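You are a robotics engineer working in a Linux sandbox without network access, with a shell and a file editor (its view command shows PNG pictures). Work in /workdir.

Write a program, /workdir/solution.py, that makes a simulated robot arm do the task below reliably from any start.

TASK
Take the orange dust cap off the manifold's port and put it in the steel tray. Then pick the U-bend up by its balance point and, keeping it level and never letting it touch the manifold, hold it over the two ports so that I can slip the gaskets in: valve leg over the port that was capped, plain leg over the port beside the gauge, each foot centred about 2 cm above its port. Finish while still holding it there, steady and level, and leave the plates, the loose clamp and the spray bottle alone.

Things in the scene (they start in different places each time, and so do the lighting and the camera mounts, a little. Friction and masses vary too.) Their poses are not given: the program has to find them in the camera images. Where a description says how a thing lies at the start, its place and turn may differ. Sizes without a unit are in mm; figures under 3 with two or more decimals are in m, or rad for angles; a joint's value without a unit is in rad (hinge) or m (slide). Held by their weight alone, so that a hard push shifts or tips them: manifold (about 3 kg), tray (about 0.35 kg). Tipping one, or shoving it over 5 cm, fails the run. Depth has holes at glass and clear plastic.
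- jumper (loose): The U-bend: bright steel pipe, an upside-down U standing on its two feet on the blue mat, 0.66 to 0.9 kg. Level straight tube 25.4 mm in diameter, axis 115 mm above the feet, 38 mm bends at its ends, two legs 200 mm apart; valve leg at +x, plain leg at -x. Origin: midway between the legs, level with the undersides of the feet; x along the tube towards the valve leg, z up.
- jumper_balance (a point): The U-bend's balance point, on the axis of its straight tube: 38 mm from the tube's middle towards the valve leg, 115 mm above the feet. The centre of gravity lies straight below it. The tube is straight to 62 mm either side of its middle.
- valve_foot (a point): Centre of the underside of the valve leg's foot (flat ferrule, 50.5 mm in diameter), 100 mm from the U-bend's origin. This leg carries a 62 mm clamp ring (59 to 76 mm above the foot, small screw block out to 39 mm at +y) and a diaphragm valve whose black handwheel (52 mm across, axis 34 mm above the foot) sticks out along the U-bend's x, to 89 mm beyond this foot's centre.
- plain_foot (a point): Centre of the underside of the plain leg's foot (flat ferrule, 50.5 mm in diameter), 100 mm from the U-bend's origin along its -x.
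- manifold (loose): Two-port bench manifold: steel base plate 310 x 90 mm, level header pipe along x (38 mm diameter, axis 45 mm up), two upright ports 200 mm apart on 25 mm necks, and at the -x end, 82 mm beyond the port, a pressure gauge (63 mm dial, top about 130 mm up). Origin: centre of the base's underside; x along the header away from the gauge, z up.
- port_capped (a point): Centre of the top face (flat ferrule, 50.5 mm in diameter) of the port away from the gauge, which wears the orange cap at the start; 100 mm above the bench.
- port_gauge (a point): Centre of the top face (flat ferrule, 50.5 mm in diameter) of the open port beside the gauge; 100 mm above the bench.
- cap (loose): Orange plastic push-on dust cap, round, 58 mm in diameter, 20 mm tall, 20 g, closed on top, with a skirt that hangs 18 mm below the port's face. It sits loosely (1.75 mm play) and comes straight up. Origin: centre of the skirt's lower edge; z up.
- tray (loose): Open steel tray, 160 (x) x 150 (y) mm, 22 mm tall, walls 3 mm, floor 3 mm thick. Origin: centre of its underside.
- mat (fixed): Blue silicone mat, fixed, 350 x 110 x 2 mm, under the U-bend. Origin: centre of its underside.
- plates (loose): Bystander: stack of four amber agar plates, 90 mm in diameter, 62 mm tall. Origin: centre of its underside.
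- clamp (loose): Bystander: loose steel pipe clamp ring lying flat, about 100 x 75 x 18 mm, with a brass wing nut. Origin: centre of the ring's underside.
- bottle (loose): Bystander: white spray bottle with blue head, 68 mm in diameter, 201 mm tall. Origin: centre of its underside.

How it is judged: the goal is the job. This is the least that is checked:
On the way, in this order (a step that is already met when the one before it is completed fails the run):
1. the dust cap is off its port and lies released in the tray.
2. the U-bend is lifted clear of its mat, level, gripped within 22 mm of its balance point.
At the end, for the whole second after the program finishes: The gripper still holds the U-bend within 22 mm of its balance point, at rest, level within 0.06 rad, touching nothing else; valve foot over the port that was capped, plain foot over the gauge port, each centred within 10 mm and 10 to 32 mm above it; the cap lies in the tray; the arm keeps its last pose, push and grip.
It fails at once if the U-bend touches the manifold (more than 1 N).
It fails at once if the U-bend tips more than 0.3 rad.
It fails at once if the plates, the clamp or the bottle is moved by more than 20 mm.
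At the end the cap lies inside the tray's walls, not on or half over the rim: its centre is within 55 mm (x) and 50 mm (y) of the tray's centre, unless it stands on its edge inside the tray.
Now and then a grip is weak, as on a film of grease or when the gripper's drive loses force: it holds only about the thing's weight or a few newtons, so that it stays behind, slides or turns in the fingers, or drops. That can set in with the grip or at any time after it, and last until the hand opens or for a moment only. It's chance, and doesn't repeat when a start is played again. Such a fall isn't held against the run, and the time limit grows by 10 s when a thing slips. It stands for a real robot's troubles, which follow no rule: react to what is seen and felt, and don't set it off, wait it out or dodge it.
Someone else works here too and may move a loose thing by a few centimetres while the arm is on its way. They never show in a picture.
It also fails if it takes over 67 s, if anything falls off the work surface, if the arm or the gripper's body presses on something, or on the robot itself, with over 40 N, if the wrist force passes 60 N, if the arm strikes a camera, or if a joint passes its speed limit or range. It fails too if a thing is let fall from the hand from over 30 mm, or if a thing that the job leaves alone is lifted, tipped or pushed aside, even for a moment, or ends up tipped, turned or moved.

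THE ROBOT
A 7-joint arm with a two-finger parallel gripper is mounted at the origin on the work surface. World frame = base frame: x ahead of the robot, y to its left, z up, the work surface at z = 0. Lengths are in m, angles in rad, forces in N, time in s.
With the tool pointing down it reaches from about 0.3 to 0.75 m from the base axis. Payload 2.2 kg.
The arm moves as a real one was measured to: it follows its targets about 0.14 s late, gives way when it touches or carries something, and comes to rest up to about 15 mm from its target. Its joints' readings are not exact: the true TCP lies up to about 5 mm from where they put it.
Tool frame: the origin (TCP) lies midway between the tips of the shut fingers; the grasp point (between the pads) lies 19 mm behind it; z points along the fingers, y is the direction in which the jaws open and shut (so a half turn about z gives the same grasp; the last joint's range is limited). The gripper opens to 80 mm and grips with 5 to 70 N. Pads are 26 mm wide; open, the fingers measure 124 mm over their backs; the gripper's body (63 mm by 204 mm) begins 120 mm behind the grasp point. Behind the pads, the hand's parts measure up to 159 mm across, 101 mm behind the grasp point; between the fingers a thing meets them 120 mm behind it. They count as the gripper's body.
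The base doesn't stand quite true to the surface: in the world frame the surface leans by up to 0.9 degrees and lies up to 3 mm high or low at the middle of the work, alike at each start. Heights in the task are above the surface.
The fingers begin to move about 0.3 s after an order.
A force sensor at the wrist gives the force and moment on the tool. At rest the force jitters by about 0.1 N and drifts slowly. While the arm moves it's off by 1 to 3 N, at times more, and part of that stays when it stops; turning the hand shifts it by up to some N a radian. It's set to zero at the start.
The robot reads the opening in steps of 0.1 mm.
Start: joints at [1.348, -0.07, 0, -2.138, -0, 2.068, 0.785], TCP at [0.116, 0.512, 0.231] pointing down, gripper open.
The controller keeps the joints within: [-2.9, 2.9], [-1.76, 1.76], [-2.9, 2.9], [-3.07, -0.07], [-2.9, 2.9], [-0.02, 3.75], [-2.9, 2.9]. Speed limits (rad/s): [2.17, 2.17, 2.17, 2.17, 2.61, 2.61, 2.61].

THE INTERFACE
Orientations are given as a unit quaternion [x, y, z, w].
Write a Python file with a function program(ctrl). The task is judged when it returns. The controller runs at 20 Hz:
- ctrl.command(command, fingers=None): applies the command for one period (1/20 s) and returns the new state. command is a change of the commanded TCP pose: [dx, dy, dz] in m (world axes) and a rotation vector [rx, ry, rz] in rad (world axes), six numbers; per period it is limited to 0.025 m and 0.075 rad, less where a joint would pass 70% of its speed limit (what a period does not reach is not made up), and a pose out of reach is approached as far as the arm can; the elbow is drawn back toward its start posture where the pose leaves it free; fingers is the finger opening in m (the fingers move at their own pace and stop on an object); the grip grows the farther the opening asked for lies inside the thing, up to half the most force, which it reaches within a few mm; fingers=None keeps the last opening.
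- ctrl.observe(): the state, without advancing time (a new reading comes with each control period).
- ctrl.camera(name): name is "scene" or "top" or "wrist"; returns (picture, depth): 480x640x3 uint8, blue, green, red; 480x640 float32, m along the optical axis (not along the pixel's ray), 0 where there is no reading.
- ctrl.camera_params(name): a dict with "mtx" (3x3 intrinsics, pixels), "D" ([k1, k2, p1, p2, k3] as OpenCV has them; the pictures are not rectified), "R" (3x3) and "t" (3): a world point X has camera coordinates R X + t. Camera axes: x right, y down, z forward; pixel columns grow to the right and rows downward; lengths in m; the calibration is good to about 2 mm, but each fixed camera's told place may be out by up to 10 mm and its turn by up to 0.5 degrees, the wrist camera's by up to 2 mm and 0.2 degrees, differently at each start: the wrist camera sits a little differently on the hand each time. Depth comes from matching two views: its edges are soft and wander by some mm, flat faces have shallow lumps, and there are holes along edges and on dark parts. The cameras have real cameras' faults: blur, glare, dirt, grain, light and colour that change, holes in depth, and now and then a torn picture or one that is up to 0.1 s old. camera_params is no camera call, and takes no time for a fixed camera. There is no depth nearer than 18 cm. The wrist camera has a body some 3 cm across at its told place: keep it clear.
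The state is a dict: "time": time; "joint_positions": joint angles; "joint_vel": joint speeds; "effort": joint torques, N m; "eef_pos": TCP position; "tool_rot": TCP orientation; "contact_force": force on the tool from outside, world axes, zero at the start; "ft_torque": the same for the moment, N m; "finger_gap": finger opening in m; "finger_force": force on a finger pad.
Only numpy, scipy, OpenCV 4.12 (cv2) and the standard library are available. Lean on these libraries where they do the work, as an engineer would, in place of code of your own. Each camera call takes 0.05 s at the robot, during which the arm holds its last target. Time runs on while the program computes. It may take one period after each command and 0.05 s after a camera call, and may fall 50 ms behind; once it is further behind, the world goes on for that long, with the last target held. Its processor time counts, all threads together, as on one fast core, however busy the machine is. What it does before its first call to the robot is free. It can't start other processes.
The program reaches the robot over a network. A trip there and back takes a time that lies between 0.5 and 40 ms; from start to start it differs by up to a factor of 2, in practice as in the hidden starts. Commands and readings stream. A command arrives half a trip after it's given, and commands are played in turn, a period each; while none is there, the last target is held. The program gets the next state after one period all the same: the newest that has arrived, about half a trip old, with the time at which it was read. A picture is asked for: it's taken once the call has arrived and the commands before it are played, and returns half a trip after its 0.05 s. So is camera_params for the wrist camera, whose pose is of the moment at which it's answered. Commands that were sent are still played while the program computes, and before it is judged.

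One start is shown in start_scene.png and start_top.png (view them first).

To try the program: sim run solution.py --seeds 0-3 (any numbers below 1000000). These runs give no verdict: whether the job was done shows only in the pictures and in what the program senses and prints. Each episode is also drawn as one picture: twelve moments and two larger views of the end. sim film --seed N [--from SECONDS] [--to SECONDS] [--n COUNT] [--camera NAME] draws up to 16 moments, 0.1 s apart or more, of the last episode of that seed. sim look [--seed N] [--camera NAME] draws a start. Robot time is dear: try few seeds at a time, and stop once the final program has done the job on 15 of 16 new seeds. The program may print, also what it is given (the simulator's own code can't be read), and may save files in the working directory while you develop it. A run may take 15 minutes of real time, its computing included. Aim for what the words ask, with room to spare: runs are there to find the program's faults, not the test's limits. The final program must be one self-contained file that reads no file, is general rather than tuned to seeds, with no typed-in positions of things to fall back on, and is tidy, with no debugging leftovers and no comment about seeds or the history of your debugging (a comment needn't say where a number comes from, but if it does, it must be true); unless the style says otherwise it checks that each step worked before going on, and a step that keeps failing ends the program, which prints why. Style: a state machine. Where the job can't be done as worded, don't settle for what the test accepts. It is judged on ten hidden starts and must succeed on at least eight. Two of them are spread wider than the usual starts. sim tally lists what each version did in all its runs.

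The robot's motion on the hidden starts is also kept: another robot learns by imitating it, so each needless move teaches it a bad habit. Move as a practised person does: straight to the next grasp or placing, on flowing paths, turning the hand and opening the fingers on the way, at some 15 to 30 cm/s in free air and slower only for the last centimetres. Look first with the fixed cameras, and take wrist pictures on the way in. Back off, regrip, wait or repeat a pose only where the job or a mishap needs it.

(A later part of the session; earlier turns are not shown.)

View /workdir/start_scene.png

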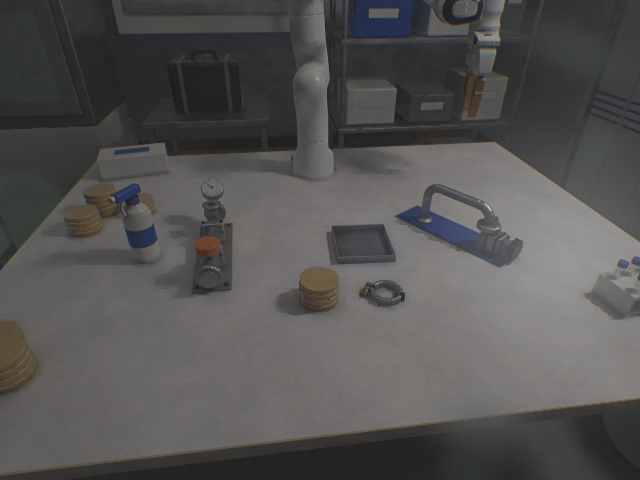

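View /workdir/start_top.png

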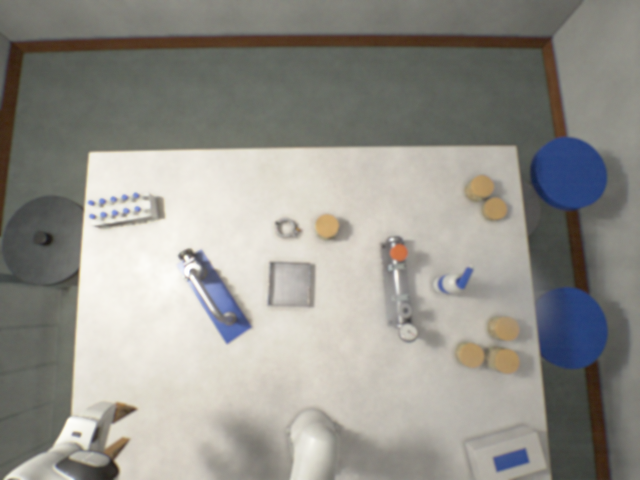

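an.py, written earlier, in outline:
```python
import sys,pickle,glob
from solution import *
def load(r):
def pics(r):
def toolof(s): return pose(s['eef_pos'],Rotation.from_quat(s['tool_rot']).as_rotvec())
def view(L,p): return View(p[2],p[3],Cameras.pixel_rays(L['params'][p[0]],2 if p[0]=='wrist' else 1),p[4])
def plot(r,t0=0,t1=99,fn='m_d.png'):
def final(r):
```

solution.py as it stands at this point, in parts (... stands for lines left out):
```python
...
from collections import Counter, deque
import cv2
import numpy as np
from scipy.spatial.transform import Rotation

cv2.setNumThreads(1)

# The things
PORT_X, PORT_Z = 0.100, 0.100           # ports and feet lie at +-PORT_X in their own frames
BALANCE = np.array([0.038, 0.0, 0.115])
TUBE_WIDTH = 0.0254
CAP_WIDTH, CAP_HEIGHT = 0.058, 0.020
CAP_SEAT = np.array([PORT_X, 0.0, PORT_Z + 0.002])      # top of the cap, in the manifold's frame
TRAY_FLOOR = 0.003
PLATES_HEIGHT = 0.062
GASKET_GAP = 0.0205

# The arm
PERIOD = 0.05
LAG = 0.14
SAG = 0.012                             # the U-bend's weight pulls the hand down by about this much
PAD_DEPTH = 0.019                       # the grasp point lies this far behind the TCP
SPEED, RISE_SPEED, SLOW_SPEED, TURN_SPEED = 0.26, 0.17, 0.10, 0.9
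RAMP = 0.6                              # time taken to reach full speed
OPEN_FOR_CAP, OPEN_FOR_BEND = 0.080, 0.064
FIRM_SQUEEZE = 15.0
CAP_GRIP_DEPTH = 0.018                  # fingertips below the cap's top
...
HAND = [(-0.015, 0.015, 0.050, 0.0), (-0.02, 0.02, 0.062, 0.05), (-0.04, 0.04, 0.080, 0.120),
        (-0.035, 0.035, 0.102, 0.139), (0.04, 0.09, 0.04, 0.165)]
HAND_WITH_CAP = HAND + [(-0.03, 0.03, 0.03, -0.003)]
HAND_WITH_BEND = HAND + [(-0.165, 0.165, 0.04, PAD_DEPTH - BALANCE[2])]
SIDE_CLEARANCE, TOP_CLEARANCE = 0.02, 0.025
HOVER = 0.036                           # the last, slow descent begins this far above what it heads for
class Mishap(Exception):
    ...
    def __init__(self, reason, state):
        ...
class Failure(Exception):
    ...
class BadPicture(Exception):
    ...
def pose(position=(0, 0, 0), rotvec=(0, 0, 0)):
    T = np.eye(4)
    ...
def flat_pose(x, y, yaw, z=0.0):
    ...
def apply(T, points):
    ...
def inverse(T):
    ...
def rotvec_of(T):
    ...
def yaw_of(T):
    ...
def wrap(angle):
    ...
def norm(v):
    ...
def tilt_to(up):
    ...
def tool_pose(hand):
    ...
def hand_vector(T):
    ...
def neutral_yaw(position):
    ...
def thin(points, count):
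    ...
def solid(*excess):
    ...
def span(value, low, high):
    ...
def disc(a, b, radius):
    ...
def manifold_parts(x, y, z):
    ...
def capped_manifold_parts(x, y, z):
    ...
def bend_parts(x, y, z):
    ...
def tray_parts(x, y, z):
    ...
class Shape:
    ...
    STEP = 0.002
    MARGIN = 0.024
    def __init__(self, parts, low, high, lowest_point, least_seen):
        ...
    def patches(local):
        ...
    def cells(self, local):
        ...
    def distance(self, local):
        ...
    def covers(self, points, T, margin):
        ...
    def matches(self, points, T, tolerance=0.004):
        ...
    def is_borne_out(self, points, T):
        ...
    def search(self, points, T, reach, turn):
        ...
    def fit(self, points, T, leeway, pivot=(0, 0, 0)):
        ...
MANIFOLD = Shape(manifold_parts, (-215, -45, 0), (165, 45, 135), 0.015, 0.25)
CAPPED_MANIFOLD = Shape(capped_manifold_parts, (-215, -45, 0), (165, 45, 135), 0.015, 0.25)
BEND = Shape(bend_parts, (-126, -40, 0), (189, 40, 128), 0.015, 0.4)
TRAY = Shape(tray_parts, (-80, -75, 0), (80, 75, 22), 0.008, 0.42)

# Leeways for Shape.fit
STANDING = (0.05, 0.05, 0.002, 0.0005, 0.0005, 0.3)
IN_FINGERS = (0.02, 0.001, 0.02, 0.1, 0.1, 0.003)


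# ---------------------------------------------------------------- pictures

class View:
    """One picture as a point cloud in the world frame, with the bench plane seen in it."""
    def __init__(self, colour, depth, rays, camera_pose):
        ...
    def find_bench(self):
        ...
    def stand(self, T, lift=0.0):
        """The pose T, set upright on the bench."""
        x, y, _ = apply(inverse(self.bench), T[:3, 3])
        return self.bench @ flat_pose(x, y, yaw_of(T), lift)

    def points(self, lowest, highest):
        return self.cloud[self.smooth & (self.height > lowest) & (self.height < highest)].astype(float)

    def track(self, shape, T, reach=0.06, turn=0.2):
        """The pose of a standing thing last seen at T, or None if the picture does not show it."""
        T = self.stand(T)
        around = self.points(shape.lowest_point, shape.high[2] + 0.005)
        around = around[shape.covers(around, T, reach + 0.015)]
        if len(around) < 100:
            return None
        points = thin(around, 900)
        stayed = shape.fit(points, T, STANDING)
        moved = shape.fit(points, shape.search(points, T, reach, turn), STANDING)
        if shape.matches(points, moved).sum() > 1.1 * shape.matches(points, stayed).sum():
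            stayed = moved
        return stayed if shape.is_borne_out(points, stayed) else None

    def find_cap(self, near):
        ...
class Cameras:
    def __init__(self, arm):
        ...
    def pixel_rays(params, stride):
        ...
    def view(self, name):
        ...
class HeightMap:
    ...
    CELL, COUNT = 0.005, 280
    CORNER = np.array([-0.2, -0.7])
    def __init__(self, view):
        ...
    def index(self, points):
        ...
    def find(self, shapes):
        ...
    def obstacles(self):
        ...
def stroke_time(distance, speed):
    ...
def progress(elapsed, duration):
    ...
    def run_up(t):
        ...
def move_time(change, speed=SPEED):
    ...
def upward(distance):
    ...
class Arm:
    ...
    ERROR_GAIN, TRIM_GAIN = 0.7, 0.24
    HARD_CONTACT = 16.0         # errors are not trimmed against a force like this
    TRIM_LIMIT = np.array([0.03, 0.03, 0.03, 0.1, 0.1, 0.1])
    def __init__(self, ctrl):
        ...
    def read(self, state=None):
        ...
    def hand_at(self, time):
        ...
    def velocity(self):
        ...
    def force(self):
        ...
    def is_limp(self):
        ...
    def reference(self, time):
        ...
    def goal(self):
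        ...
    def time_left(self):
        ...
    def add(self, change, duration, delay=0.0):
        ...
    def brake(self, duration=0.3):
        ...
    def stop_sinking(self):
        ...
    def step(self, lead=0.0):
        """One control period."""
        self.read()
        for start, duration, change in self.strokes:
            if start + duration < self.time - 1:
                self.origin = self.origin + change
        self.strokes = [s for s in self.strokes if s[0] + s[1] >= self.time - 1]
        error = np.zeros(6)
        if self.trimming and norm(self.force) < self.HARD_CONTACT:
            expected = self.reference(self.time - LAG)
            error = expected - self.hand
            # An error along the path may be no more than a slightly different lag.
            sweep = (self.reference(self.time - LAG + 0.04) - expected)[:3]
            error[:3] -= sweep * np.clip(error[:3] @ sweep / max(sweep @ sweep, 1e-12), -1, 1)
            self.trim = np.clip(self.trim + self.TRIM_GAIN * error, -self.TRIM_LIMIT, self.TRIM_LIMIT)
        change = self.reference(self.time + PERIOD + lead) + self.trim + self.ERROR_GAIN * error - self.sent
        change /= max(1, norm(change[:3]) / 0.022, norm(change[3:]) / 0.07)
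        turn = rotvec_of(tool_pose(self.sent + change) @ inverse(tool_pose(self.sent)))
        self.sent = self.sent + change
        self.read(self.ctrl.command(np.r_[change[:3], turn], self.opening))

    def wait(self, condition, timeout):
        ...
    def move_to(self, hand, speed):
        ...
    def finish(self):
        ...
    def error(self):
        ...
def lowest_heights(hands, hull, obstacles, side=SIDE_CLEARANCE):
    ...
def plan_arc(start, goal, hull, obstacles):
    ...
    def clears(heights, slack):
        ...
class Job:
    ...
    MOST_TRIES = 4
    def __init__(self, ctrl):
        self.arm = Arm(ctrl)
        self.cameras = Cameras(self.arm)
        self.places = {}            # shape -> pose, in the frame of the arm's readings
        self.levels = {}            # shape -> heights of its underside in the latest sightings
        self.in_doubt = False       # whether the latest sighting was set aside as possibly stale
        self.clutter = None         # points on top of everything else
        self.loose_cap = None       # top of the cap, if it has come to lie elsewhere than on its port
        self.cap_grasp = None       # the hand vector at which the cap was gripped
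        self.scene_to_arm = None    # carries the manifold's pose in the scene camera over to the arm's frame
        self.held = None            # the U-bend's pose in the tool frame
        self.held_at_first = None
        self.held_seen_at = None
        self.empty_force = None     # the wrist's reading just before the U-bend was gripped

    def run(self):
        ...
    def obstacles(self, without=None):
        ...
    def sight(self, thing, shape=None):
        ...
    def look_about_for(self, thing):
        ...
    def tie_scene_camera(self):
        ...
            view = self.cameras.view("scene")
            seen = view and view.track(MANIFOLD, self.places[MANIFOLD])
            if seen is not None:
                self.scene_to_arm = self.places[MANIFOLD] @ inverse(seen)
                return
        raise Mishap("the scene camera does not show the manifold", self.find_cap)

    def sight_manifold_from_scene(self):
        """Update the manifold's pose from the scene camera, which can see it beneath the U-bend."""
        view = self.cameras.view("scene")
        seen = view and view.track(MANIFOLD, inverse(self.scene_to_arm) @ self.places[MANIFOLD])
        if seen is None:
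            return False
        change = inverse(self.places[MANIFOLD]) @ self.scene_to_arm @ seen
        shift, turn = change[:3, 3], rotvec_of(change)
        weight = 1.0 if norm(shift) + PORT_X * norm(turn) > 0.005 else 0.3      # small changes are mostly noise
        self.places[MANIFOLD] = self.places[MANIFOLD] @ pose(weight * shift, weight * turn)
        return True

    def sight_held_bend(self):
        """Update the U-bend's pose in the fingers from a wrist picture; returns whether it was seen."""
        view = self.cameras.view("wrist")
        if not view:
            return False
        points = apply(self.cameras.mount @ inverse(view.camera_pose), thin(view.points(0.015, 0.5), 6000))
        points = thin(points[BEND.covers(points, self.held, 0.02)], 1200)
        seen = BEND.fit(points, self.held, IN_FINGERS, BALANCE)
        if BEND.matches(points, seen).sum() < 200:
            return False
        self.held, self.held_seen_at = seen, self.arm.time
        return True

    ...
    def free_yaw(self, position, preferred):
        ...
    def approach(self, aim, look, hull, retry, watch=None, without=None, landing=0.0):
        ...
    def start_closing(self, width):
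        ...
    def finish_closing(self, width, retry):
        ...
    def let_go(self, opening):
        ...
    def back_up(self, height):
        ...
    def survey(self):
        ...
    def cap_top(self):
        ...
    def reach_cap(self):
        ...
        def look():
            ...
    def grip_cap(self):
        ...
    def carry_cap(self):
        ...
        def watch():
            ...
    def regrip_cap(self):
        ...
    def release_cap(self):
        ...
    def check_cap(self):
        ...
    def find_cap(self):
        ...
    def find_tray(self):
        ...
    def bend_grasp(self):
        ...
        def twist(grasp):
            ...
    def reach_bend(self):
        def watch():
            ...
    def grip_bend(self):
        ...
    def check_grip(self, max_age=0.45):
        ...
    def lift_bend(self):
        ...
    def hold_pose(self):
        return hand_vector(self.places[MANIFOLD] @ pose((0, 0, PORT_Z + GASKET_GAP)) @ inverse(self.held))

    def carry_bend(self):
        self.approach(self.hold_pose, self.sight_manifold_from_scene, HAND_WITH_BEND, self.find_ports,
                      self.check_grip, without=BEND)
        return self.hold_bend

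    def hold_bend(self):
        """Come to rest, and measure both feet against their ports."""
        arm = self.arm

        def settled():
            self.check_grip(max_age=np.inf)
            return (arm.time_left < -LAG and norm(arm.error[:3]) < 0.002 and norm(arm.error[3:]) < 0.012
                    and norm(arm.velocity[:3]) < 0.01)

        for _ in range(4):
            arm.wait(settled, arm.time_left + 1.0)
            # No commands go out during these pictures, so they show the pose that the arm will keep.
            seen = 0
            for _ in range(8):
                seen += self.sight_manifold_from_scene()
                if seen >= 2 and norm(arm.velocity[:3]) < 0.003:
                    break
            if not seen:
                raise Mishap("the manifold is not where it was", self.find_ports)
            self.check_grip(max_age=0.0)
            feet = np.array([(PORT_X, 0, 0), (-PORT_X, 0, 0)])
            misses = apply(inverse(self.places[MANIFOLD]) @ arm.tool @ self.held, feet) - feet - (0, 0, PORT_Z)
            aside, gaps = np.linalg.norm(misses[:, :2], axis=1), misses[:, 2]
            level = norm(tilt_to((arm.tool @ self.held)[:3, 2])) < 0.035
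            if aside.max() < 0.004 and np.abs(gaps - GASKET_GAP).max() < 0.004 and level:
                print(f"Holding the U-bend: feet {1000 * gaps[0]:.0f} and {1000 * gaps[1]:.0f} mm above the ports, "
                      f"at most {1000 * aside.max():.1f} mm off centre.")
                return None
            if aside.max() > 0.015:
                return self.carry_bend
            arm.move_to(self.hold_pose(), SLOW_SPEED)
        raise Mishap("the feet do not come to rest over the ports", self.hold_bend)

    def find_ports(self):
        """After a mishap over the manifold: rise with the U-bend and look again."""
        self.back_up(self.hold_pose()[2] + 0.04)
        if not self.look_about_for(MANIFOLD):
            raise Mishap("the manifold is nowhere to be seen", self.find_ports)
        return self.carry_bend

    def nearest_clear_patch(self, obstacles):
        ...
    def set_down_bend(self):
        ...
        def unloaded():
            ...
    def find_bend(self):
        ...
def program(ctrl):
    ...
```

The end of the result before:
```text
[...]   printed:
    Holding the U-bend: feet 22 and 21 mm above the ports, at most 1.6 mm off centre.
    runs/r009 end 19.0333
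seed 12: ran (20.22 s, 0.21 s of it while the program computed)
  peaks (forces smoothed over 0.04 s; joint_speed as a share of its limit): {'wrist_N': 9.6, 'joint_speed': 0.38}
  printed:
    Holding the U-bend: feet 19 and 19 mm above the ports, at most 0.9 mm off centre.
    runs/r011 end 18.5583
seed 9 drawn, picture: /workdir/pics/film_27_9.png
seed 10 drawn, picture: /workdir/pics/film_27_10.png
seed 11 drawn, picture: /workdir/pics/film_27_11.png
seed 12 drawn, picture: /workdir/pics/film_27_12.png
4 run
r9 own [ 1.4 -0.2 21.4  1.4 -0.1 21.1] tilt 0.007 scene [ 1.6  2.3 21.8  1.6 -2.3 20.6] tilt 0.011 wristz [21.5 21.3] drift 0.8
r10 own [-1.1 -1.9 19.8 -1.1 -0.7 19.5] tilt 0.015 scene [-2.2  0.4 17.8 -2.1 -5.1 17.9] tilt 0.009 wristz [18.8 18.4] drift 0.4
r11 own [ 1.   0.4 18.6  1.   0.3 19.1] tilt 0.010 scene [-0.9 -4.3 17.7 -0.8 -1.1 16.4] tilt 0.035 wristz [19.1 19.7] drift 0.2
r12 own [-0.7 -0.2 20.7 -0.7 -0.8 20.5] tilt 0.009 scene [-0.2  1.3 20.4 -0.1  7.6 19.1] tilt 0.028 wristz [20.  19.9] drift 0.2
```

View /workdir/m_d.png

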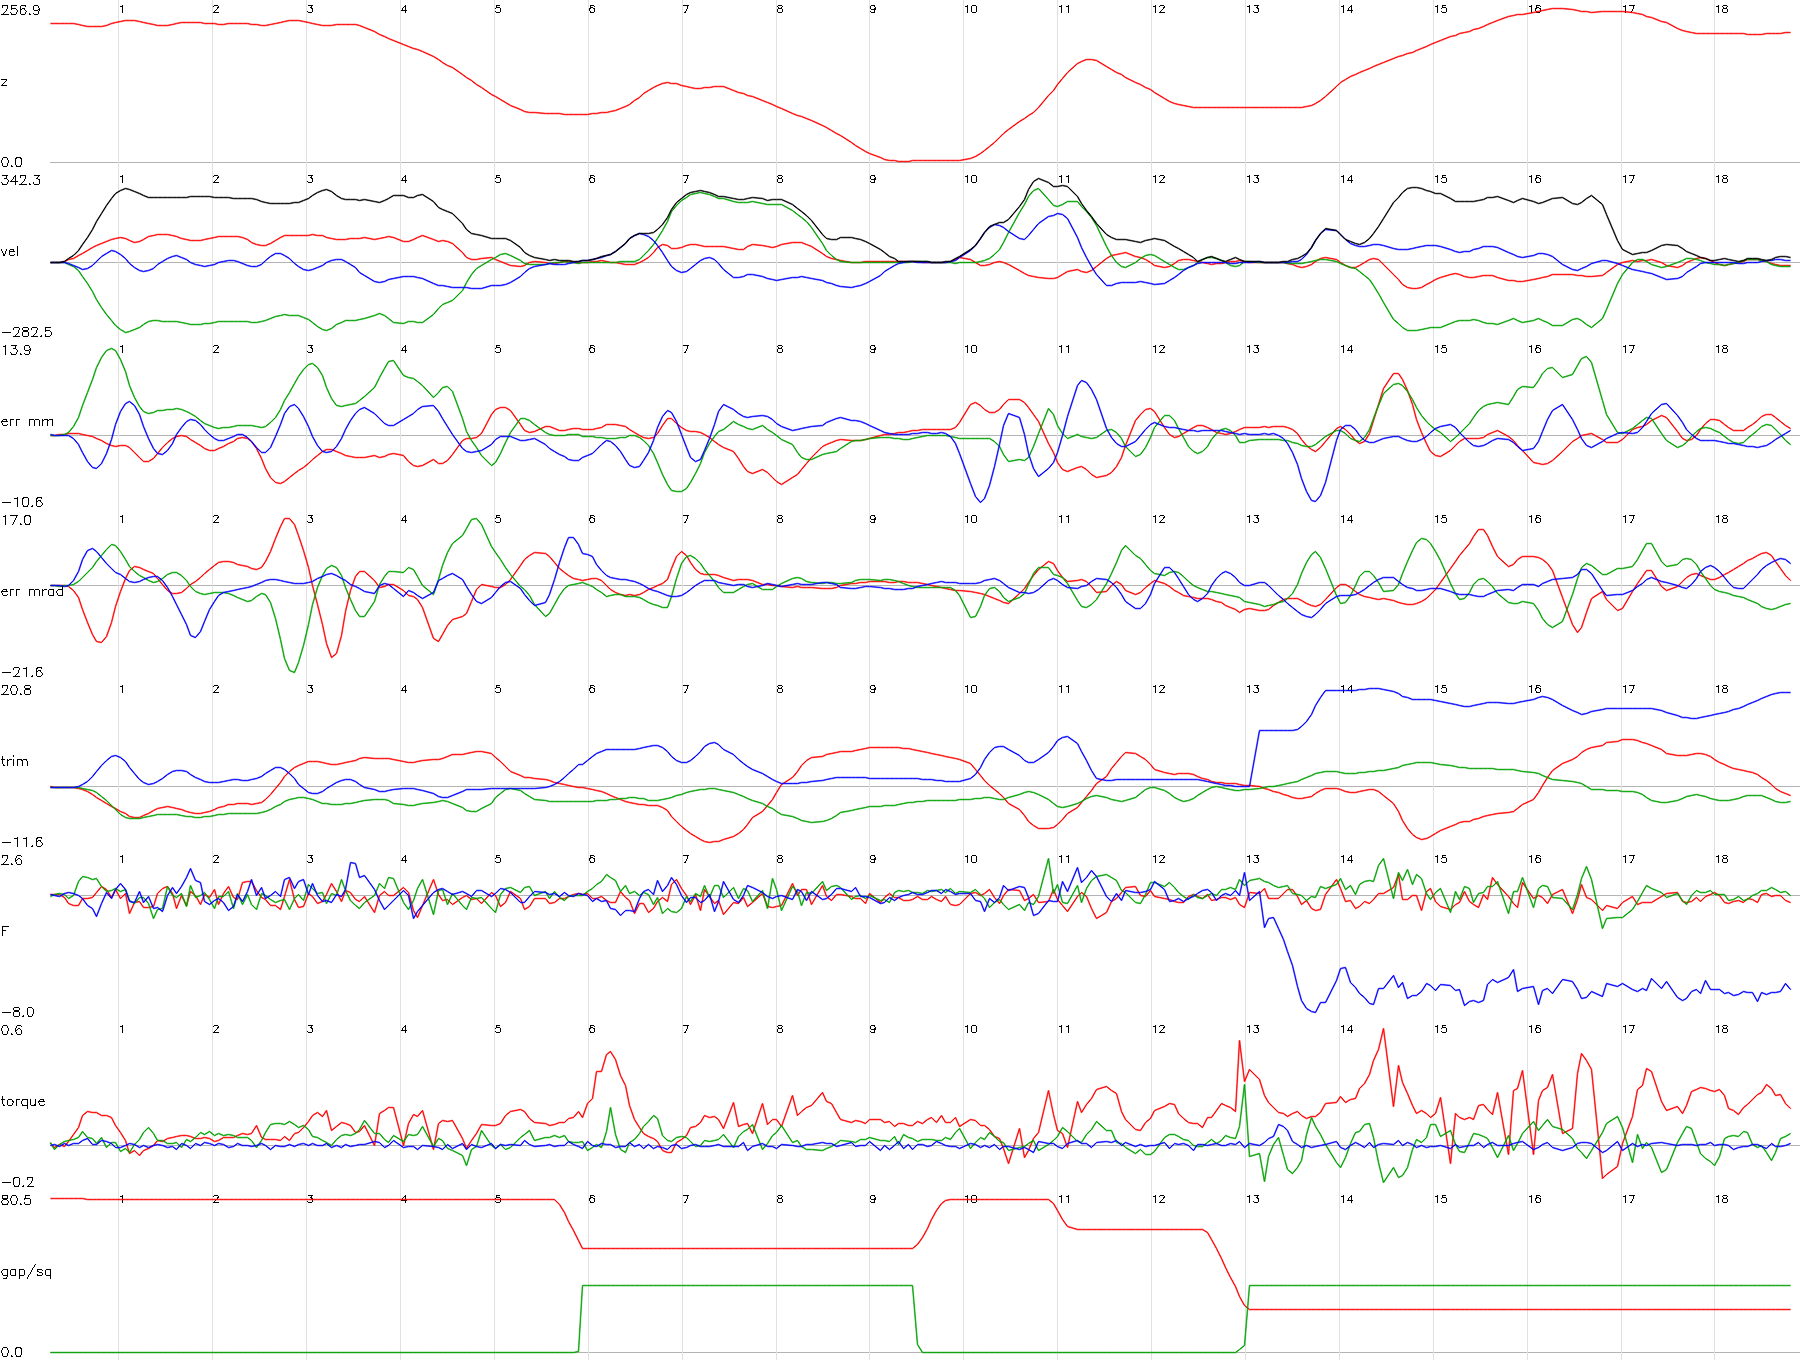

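```bash
cd /workdir; cat runs/r012/ev.txt; python3 an.py plot 12;  python3 - <<'E'
from an import *
for r in range(13):
    L=load(r);t=np.diff([l[0]['time'] for l in L['log']]);print(r,np.median(t[t>.06]).round(3),end='; ')
E
```

View /workdir/m_d.png

```text
 0.00 == survey
 0.20 == reach_cap
 3.42 sight M True  427.3 -365.7   -3.3 r[-0.006  0.007  0.166] hand [ 435. -129.  221.] v [ 116. -235.  -31.]
 3.78 sight M True  426.5 -366.5   -2.7 r[-0.006  0.007  0.167] hand [ 477. -209.  195.] v [ 122. -231.  -75.]
 4.14 sight M True  426.1 -364.5   -2.2 r[-0.007  0.007  0.167] hand [ 510. -301.  171.] v [  88. -274.  -63.]
 4.46 sight M True  426.6 -364.7   -1.3 r[-0.007  0.007  0.17 ] hand [ 526. -345.  141.] v [ 45. -82. -98.]
 4.83 sight M True  426.6 -364.2   -0.4 r[-0.008  0.006  0.17 ] hand [ 529. -348.  112.] v [ -1.   7. -84.]
 5.12 == grip_cap
 5.74 == carry_cap
 7.30 sight T True  595.0   73.3   -6.2 r[-0.009  0.006  0.102] hand [ 560. -148.  123.] v [ 38. 266. -22.]
 7.62 sight T True  591.2   72.0   -6.2 r[-0.007  0.007  0.098] hand [572. -69. 105.] v [ 46. 252. -55.]
 7.93 sight T False  591.2   72.0   -6.2 r[-0.007  0.007  0.098] hand [583.   7.  85.] v [ 40. 241. -62.]
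 8.25 sight T True  572.7   61.2   -6.1 r[-0.013  0.007  0.097] hand [590.  62.  64.] v [ 11. 140. -71.]
 8.56 sight T True  572.4   60.4   -6.1 r[-0.013  0.008  0.101] hand [590.  69.  38.] v [  2.  -5. -94.]
 8.88 sight T True  572.0   60.6   -6.1 r[-0.011  0.011  0.1  ] hand [574.  62.  10.] v [-59. -24. -74.]
 9.03 == release_cap
 9.47 == check_cap
 9.89 == reach_bend
10.55 sight U False  503.5  370.4    0.0 r[ 0.     0.    -0.471] hand [565. 114.  77.] v [-57. 235.  99.]
10.86 sight U False  503.5  370.4    0.0 r[ 0.     0.    -0.471] hand [553. 198. 130.] v [-12. 265. 227.]
11.18 sight U True  484.4  361.8   -6.8 r[-0.02  -0.002 -0.476] hand [539. 278. 169.] v [-72. 269.  58.]
11.49 sight U True  485.3  360.0   -6.7 r[-0.019 -0.002 -0.478] hand [534. 341. 158.] v [  2. 153. -50.]
11.80 sight U True  485.5  359.1   -6.7 r[-0.018 -0.002 -0.475] hand [522. 350. 140.] v [-34.   3. -57.]
12.11 sight U True  485.4  359.6   -6.3 r[-0.018 -0.002 -0.476] hand [519. 340. 113.] v [ -6. -32. -86.]
12.26 == grip_bend
13.12 held True   -0.0   -0.8   21.0 r[ 0.006  0.004 -0.001] gap 22.5 sq 35.0 F [-0.2  0.1 -1.6]
13.12 == lift_bend
13.84 held True   -0.2   -1.1   21.0 r[ 0.007  0.005 -0.001] gap 22.5 sq 35.0 F [-0.6 -0.2 -8.4]
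13.84 == carry_bend
14.40 held True   -0.1   -1.3   20.9 r[ 0.009  0.006 -0.001] gap 22.5 sq 35.0 F [-0.2  1.  -7.8]
15.01 held True    0.1   -1.2   21.0 r[ 0.011  0.005 -0.001] gap 22.5 sq 35.0 F [-0.3 -0.1 -7.5]
15.62 held True   -0.3   -1.2   21.0 r[ 0.01   0.004 -0.001] gap 22.5 sq 35.0 F [-0.9  0.  -7.5]
16.09 sceneM True  426.5 -364.5   -0.3 r[-0.008  0.006  0.171]
16.25 held True   -0.1   -1.2   21.0 r[ 0.01   0.005 -0.001] gap 22.5 sq 35.0 F [-0.4 -0.1 -7.4]
16.42 sceneM True  426.3 -364.3   -0.2 r[-0.008  0.006  0.168]
16.73 sceneM True  426.0 -364.1   -0.1 r[-0.008  0.007  0.172]
16.90 held True    0.2   -1.3   21.1 r[ 0.009  0.006 -0.001] gap 22.5 sq 35.0 F [-0.7 -2.1 -7.4]
17.06 sceneM True  427.2 -366.6   -0.8 r[-0.008  0.007  0.202]
17.38 sceneM True  427.0 -369.4   -1.1 r[-0.008  0.007  0.228]
17.54 held True    0.1   -1.2   21.0 r[ 0.009  0.005 -0.001] gap 22.5 sq 35.0 F [-0.2 -0.8 -7.3]
17.64 == hold_bend
18.91 sceneM True  426.2 -363.9   -0.8 r[-0.008  0.007  0.176]
18.97 sceneM True  426.1 -363.4   -0.9 r[-0.008  0.007  0.166]
19.03 sceneM True  426.3 -363.4   -1.1 r[-0.008  0.007  0.168]
19.09 held True   -0.1   -1.3   20.9 r[ 0.008  0.006 -0.001] gap 22.5 sq 35.0 F [-0.4 -0.5 -7.7]
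20.01 sceneM True  426.1 -363.5   -1.1 r[-0.008  0.007  0.168]
20.07 sceneM True  426.4 -363.7   -1.2 r[-0.008  0.007  0.169]
20.13 sceneM True  427.3 -367.6   -1.5 r[-0.008  0.006  0.204]
20.19 held True   -0.4   -1.2   20.9 r[ 0.009  0.004 -0.001] gap 22.5 sq 35.0 F [-0.4 -0.5 -8. ]
21.60 sceneM True  426.3 -363.0   -0.8 r[-0.008  0.007  0.176]
21.66 sceneM True  426.4 -362.7   -1.2 r[-0.008  0.007  0.172]
21.73 sceneM True  426.5 -363.2   -1.1 r[-0.008  0.007  0.175]
21.78 sceneM True  426.4 -363.1   -1.4 r[-0.008  0.007  0.174]
21.84 sceneM True  426.4 -363.6   -1.2 r[-0.008  0.007  0.176]
21.90 sceneM True  426.4 -363.8   -1.4 r[-0.008  0.007  0.176]
21.97 sceneM True  426.4 -364.2   -1.2 r[-0.008  0.007  0.18 ]
22.02 held True    0.2   -1.2   21.1 r[ 0.011  0.007 -0.001] gap 22.5 sq 35.0 F [-0.4 -0.3 -7.9]
23.43 sceneM True  426.5 -363.9   -1.4 r[-0.008  0.007  0.173]
23.49 sceneM True  426.6 -364.2   -1.4 r[-0.008  0.007  0.179]
23.56 sceneM True  426.5 -364.8   -1.7 r[-0.008  0.006  0.185]
23.62 sceneM True  426.3 -364.3   -1.5 r[-0.008  0.006  0.178]
23.68 sceneM True  426.5 -364.2   -1.4 r[-0.008  0.007  0.18 ]
23.73 sceneM True  426.4 -364.2   -1.5 r[-0.008  0.007  0.177]
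23.80 held True    0.2   -1.3   21.0 r[ 0.011  0.006 -0.   ] gap 22.5 sq 35.0 F [-0.3 -0.6 -7.8]
0 0.108; 1 0.108; 2 0.117; 3 0.117; 4 0.117; 5 0.108; 6 0.117; 7 0.117; 8 0.108; 9 0.108; 10 0.117; 11 0.108; 12 0.117;
```

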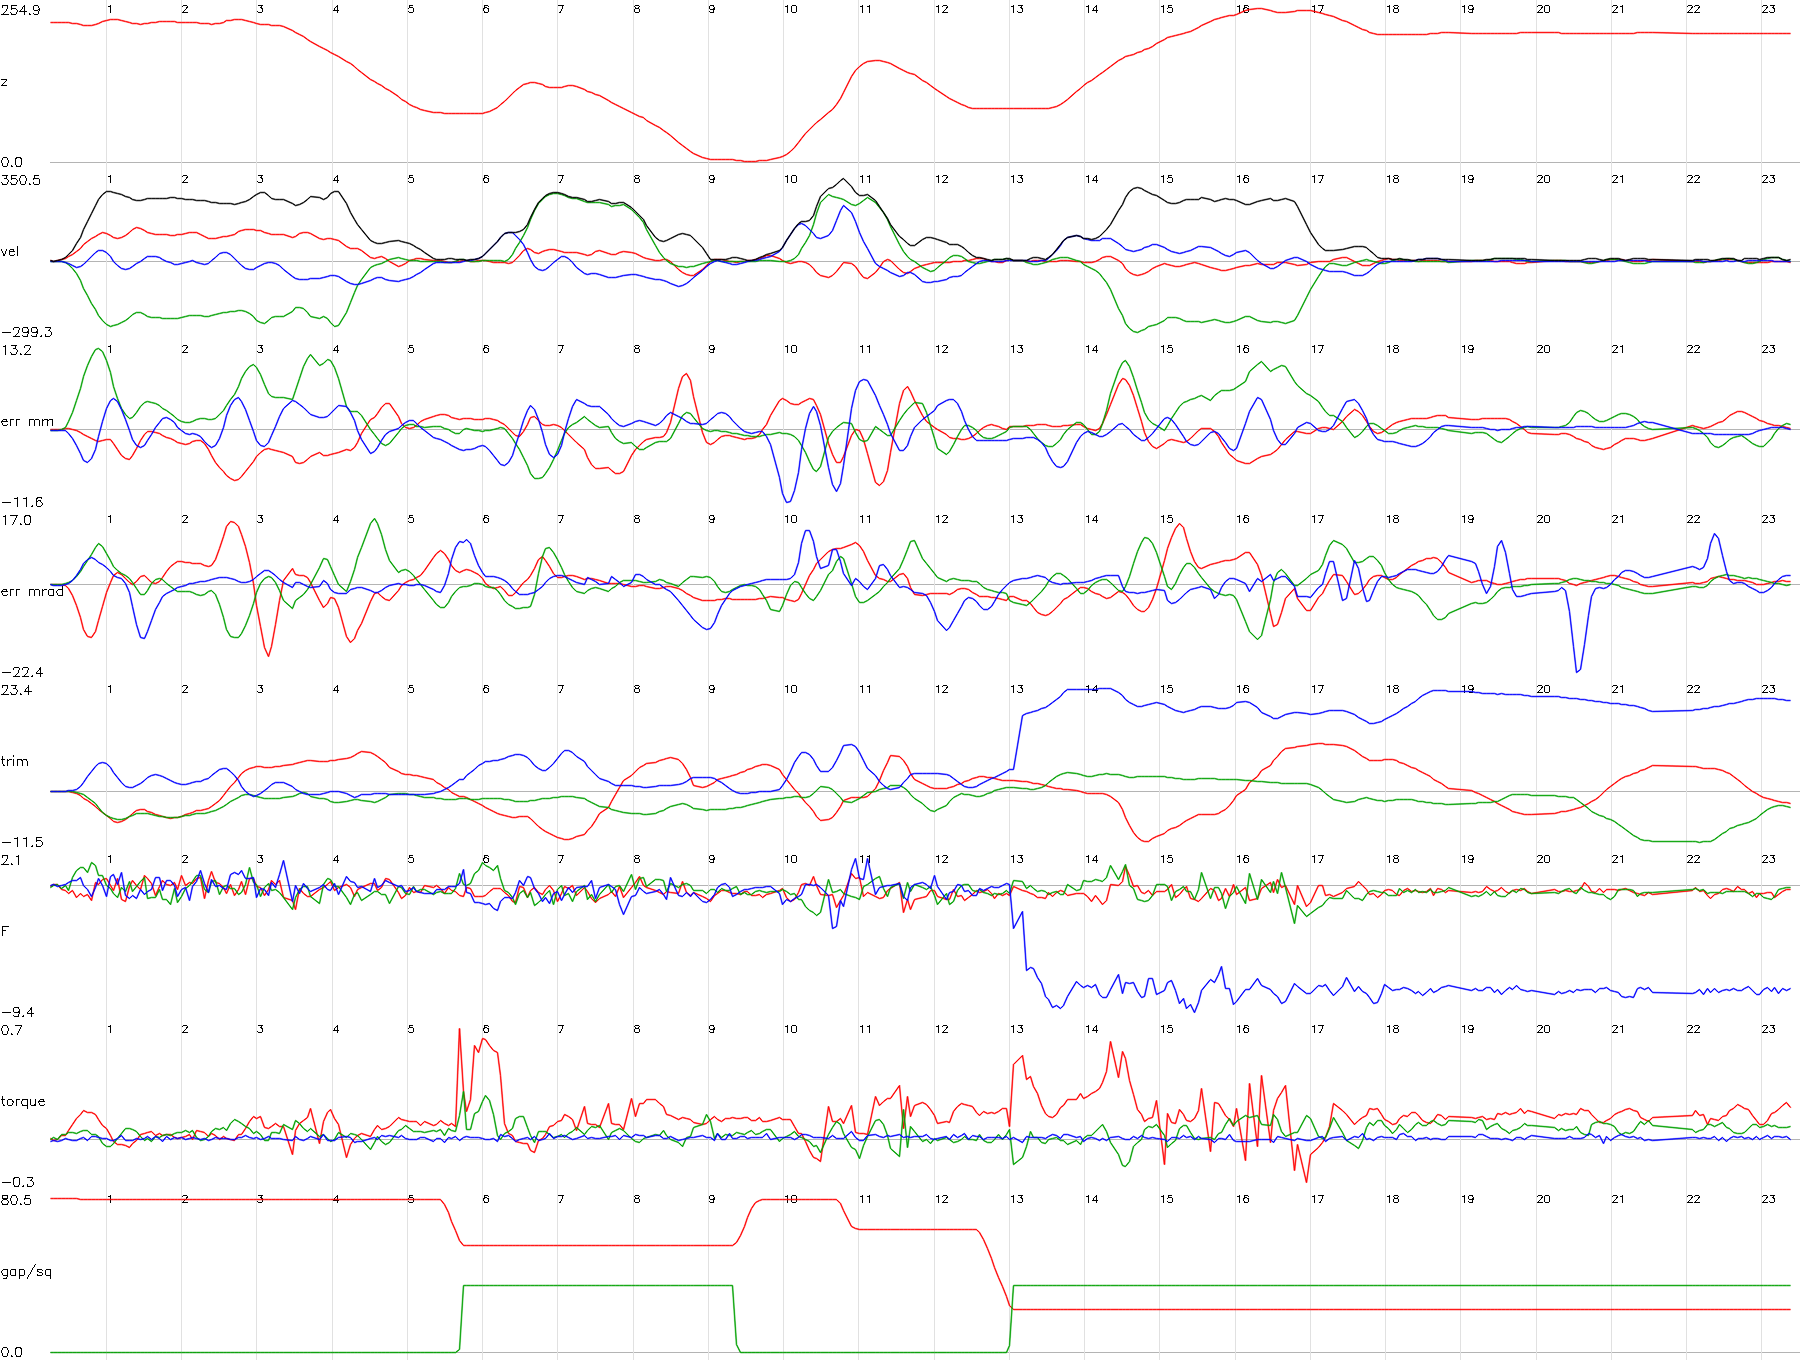

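```bash
cd /workdir; cat > t9.py <<'E'
from an import *
import solution
np.set_printoptions(precision=1,suppress=True,linewidth=200)
ports=np.array([[.1,0,.1],[-.1,0,.1]])
D=[]
for r in range(13):
    L=load(r);tt={}
    for e in L['ev']:
        if '==' in e: tt[e.split()[-1]]=float(e.split()[0])
    P=[p for p in pics(r) if p[4] is not None]
    w=[p for p in P if p[0]=='wrist' and p[1]['time']<tt['grip_cap']][-1];Mw=view(L,w).track(CAPPED_MANIFOLD,L['places']['M'])
    tie=[p for p in P if p[0]=='scene' and p[1]['time']>=tt['grip_cap']][0]
    D.append((L,Mw,view(L,tie),[(p,view(L,p)) for p in P if p[1]['time']>tt['carry_bend'] and p[0]!='top']))
def fitM(v,T,U,n,lo,hi,jump,lee):
    T=v.stand(T);pts=v.points(lo,hi);pts=pts[MANIFOLD.covers(pts,T,.03)]
    if U is not None and jump: pts=pts[BEND.distance(apply(inverse(U),pts))[0]>jump]
    return MANIFOLD.fit(thin(pts,n),T,lee)
for name,a in dict(base=(900,.015,.14,0,STANDING),excl=(900,.015,.14,.02,STANDING),more=(2500,.015,.14,.02,STANDING),low=(2500,.015,.11,.02,STANDING),low2=(2500,.015,.08,0,STANDING),hi=(2500,.04,.14,.02,STANDING),plate=(2500,.004,.14,.02,STANDING),
   prior=(2500,.015,.14,.02,(.05,.05,.002,.0005,.0005,.02))).items():
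    E=[];o=[]
    for L,Mw,tie,V in D:
        s2a=Mw@inverse(fitM(tie,Mw,None,*a));e=[]
        for p,v in V:
            if p[0]!='scene' or norm(p[1]['eef_pos'][:2]-apply(Mw,[.038,0,0])[:2])>.03: continue
            M=s2a@fitM(v,inverse(s2a)@Mw,inverse(s2a)@toolof(p[1])@L['held'],*a);e.append((apply(inverse(Mw)@M,ports)-ports)[:,:2].ravel()*1e3)
        E+=e;o.append(np.mean(e,0)[3])
    E=np.array(E);print(name,'rms',np.sqrt((E**2).mean(0)),'max',np.abs(E).max(0),np.array(o))
for L,Mw,tie,V in D:
    o=''
    for p,v in V:
        if p[0]=='wrist':
            M=v.track(MANIFOLD,Mw);d=norm(p[1]['eef_pos'][:2]-apply(Mw,[.038,0,0])[:2])
            if M is not None: o+=f' {d:.2f}:{(apply(inverse(Mw)@M,ports)-ports)[:,:2].ravel()*1e3}'
            elif .02<d<.3: o+=f' {d:.2f}:-'
    print(o)
E
python3 t9.py
```

```text
base rms [0.5 1.1 0.5 2.5] max [1.5 2.6 1.5 9.5] [ 0.7 -3.3  1.5  1.8 -3.6  1.  -1.   1.   0.5 -1.4 -3.2 -0.4 -0.1]
excl rms [0.5 1.1 0.5 2.5] max [1.4 3.4 1.4 9.5] [ 1.  -3.3  1.4  1.7 -3.5  1.2 -1.   1.1  0.3 -1.5 -3.2 -0.3 -0.1]
more rms [0.5 1.1 0.5 2.6] max [ 1.5  2.6  1.6 10. ] [ 0.7 -1.8  1.4  1.7 -3.3 -1.8 -0.6  0.8  0.3 -0.9 -3.5 -0.5 -0.7]
low rms [0.5 1.1 0.5 2.9] max [ 1.6  2.6  1.6 11. ] [ 0.6 -1.7  1.4  1.6 -3.4 -1.9 -0.5  0.9  0.5 -0.8 -3.3 -0.8 -1.2]
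low2 rms [0.6 1.3 0.6 3.2] max [ 2.1  2.9  2.2 11.8] [ 0.4 -1.7  1.1  1.5 -1.8 -3.5 -0.5  1.3 -1.  -0.9 -0.5 -1.  -2.8]
hi rms [0.7 1.1 0.7 3.1] max [ 2.3  2.6  2.4 11.2] [ 0.6 -5.7  1.4  1.3 -1.8 -4.6  0.1  0.2 -3.2 -0.7 -3.9 -0.5 -0.4]
plate rms [0.5 1.1 0.5 2.1] max [1.5 2.6 1.5 4.8] [ 0.6  2.7  1.2  1.3 -0.3 -2.6 -0.7  2.  -1.  -1.   0.8  4.   1.9]
prior rms [0.5 1.  0.5 1.1] max [1.4 2.5 1.4 3.4] [ 0.8  0.1  1.2  1.3 -1.4 -0.  -0.2  1.   0.2 -0.7  0.2 -0.9 -0. ]
 0.24:[ 2.2  0.2  2.2 -0.3] 0.02:[  5.  -13.    5.  -15.1]
 0.13:[ 0.2 -1.1  0.2 -1.4]
 0.13:[-0.5 -0.6 -0.5  0.5]
 0.30:[-0.5 -3.8 -0.5 -3.2] 0.10:[0.  0.2 0.  1.6]
 0.28:[-1.7 -2.6 -1.7 -2.3] 0.08:[-1.6  0.4 -1.6  0.3]
 0.17:[ 1.8 -2.8  1.8 -3.5] 0.02:[-1.2  0.1 -1.2  0.4]
 0.27:[ 1.3 -3.6  1.3 -3.2] 0.10:[-1.4 -2.9 -1.4 -1.9]
 0.25:[ 0.5 -4.2  0.5 -3.4] 0.09:[  2.4 -22.4   2.4 -20.9]
 0.17:[-0.1 -1.8 -0.1 -2.2] 0.03:[-1.3  1.  -1.3 -0.1]
 0.30:[ 1.  -4.8  1.  -3.8] 0.16:[ 0.2 -1.1  0.2 -0.8]
 0.25:[ 2.3 -2.1  2.3 -2.4] 0.10:[  8.5 -20.    8.5 -20.4]
 0.20:[ 1.5 -3.3  1.5 -3. ] 0.04:[-0.6  0.7 -0.6  0.8]
 0.20:[ 1.1 -0.4  1.1 -1.1] 0.04:[-1.5 -0.8 -1.5 -2.5]
```

```bash
cd /workdir; python3 - <<'E'
s=open('solution.py').read()
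def rep(a,b):
    global s
    assert s.count(a)==1,(s.count(a),a); s=s.replace(a,b)
def between(a,b,new):
    global s
    i=s.index(a);j=s.index(b,i);s=s[:i]+new+s[j:]
rep("IN_FINGERS = (","HALF_HIDDEN = STANDING[:5] + (0.02,)    # too little shows to trust a turn at once\nIN_FINGERS = (")
rep("reach=0.06, turn=0.2):","reach=0.06, turn=0.2, leeway=STANDING):")
rep("stayed = shape.fit(points, T, STANDING)","stayed = shape.fit(points, T, leeway)")
rep("""        if shape.matches(points, moved).sum() > 1.1 * shape.matches(points, stayed).sum():
            stayed = moved
        return stayed if shape.is_borne_out(points, stayed) else None""","""        best = moved if shape.matches(points, moved).sum() > 1.1 * shape.matches(points, stayed).sum() else stayed
        return best if shape.is_borne_out(points, best) else None""")
between("    def sight_manifold_from_scene","    def sight_held_bend",'''    def sight_manifold_from_scene(self):
        """Watch the manifold beneath the U-bend; the wrist camera's finer fix stands unless it has moved."""
        view = self.cameras.view("scene")
        seen = view and view.track(MANIFOLD, inverse(self.scene_to_arm) @ self.places[MANIFOLD], leeway=HALF_HIDDEN)
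        if seen is None:
            return False
        seen = self.scene_to_arm @ seen
        shifts = np.linalg.norm(apply(seen, FEET) - apply(self.places[MANIFOLD], FEET), axis=1)
        self.manifold_moved |= shifts.max() > 0.005
        if self.manifold_moved:
            self.places[MANIFOLD] = seen
        return True

''')
rep("        self.held = None            #","        self.manifold_moved = False     # since the wrist camera located it\n        self.held = None            #")
rep("PORT_X, PORT_Z = 0.100, 0.100           # ports and feet lie at +-PORT_X in their own frames\n","FEET = np.array([(0.1, 0.0, 0.0), (-0.1, 0.0, 0.0)])\nPORT_HEIGHT = 0.100\n")
rep("np.array([PORT_X, 0.0, PORT_Z + 0.002])      #","np.array([0.1, 0.0, 0.102])  #")
s=s.replace("PORT_Z","PORT_HEIGHT")
rep("""            self.trim = np.clip(""","""            # The arm is heavy about its base axis and would ring there at full gain.
            around = np.array([-self.hand[1], self.hand[0]]) / norm(self.hand[:2])
            error[:2] -= 0.45 * around * (error[:2] @ around)
            self.trim = np.clip(""")
between("    def hold_bend(self):","    def find_ports",'''    def feet_over_ports(self):
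        """How far each foot is from its port's centre line, and how high above its face."""
        offsets = apply(inverse(self.places[MANIFOLD]) @ self.arm.tool @ self.held, FEET) - FEET
        return np.linalg.norm(offsets[:, :2], axis=1), offsets[:, 2] - PORT_HEIGHT

    def is_in_place(self, tolerance):
        aside, gaps = self.feet_over_ports()
        lean = norm(tilt_to((self.arm.tool @ self.held)[:3, 2]))
        return aside.max() < tolerance and np.abs(gaps - GASKET_GAP).max() < tolerance and lean < 0.035

    def hold_bend(self):
        """Come to rest, and check both feet against their ports."""
        arm = self.arm

        def settled():
            self.check_grip(max_age=np.inf)
            return arm.time_left < -LAG and self.is_in_place(0.0025) and norm(arm.velocity[:3]) < 0.01

        for _ in range(3):
            arm.wait(settled, arm.time_left + 1.2)
            # No commands go out during these pictures, so they show the pose that the arm will keep.
            sightings = 0
            for _ in range(8):
                sightings += self.sight_manifold_from_scene()
                if sightings >= 2 and norm(arm.velocity[:3]) < 0.003:
                    break
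            if not sightings:
                raise Mishap("the manifold is not where it was", self.find_ports)
            self.check_grip(max_age=0.0)
            aside, gaps = self.feet_over_ports()
            if self.is_in_place(0.0045):
                print(f"Holding the U-bend: feet {1000 * gaps[0]:.0f} and {1000 * gaps[1]:.0f} mm above the ports, "
                      f"at most {1000 * aside.max():.1f} mm off centre.")
                return None
            if aside.max() > 0.015:
                return self.carry_bend
            arm.move_to(self.hold_pose(), SLOW_SPEED)
        raise Mishap("the feet do not come to rest over the ports", self.hold_bend)

''')
open('solution.py','w').write(s)
E
cat > inject.py <<'E'

# ---- fault injection
_MODE=open('mode.txt').read().split()
def _mkmode():
    for k,m in enumerate(_MODE):
        try: _os.mkdir(f'lock/{k}'); return m
        except FileExistsError: pass
_cmd=_Rec.command; _S={}
def _command(s,a,f=None):
    if 'm' not in _S: _S['m']=_mkmode(); print('MODE',_S['m'])
    m=_S['m']; j=_J[0] if _J else None
    if j and not _S.get('done'):
        last=[e for e in s.ev if '==' in e][-1].split(); st=last[-1]; dt=j.arm.time-float(last[0])
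        trig=dict(capdrop=('carry_cap',1.2),capedge=('carry_cap',.75),caplimp=('carry_cap',0),ulimp=('carry_bend',1.6),ulate=('hold_bend',0),ustay=('lift_bend',0),ulow=('carry_bend',.1),mshift=('carry_bend',0),mlate=('hold_bend',0),ushift=('reach_bend',1.5))[m]
        if st==trig[0] and dt>=trig[1] and 'on' not in _S:
            _S['on']=j.arm.time
            if m in('mshift','mlate'): j.places[MANIFOLD]=j.places[MANIFOLD]@flat_pose(.018,-.02,.08); _S['done']=1
        if 'on' in _S and not _S.get('done'):
            if f>.06: _S['done']=1
            elif m in('capdrop','capedge'):
                f=.066 if j.arm.time<_S['on']+.2 else f
            elif m=='caplimp': f=.0575
            elif m=='ustay': f=.0249
            else: f=float(open('limp.txt').read())
    return _cmd(s,a,f)
_Rec.command=_command
E
cat > inj.sh <<'E'
rm -rf lock; mkdir lock; echo $2 > mode.txt; cat solution.py devtail.py inject.py > devinj.py; sim run devinj.py --seeds $1
E
echo 0.0240 > limp.txt; sh inj.sh 13-16 "capdrop ulimp ustay mshift"
```

```text
seed 13: ran (21.52 s, 0.57 s of it while the program computed)
  peaks (forces smoothed over 0.04 s; joint_speed as a share of its limit): {'wrist_N': 9.73, 'joint_speed': 0.39}; upsets: ['tray was moved 32 mm at 3.2 s']
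  printed:
    MODE capdrop
    8.1 s, carry_cap: the cap slipped from the fingers
    Holding the U-bend: feet 20 and 20 mm above the ports, at most 1.9 mm off centre.
    runs/r013 end 19.8333
seed 14: ran (23.22 s, 0.22 s of it while the program computed)
  peaks (forces smoothed over 0.04 s; joint_speed as a share of its limit): {'wrist_N': 10.19, 'joint_speed': 0.42}
  printed:
    MODE ustay
    13.1 s, lift_bend: the grip has gone limp
    Holding the U-bend: feet 21 and 20 mm above the ports, at most 2.0 mm off centre.
    runs/r015 end 21.55
seed 15: ran (20.57 s, 0.18 s of it while the program computed)
  peaks (forces smoothed over 0.04 s; joint_speed as a share of its limit): {'wrist_N': 7.76, 'joint_speed': 0.39}
  printed:
    MODE mshift
    Holding the U-bend: feet 18 and 18 mm above the ports, at most 3.2 mm off centre.
    runs/r014 end 18.9083
seed 16: ran (24.75 s, 0.35 s of it while the program computed)
  peaks (forces smoothed over 0.04 s; joint_speed as a share of its limit): {'wrist_N': 9.66, 'joint_speed': 0.47}; upsets: ['tray was moved 20 mm at 2.8 s']
  printed:
    MODE ulimp
    14.8 s, carry_bend: the grip has gone limp
    Holding the U-bend: feet 21 and 20 mm above the ports, at most 2.5 mm off centre.
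    runs/r016 end 23.0667
seed 13 drawn, picture: /workdir/pics/film_31_13.png
seed 14 drawn, picture: /workdir/pics/film_31_14.png
seed 15 drawn, picture: /workdir/pics/film_31_15.png
seed 16 drawn, picture: /workdir/pics/film_31_16.png
4 run
```

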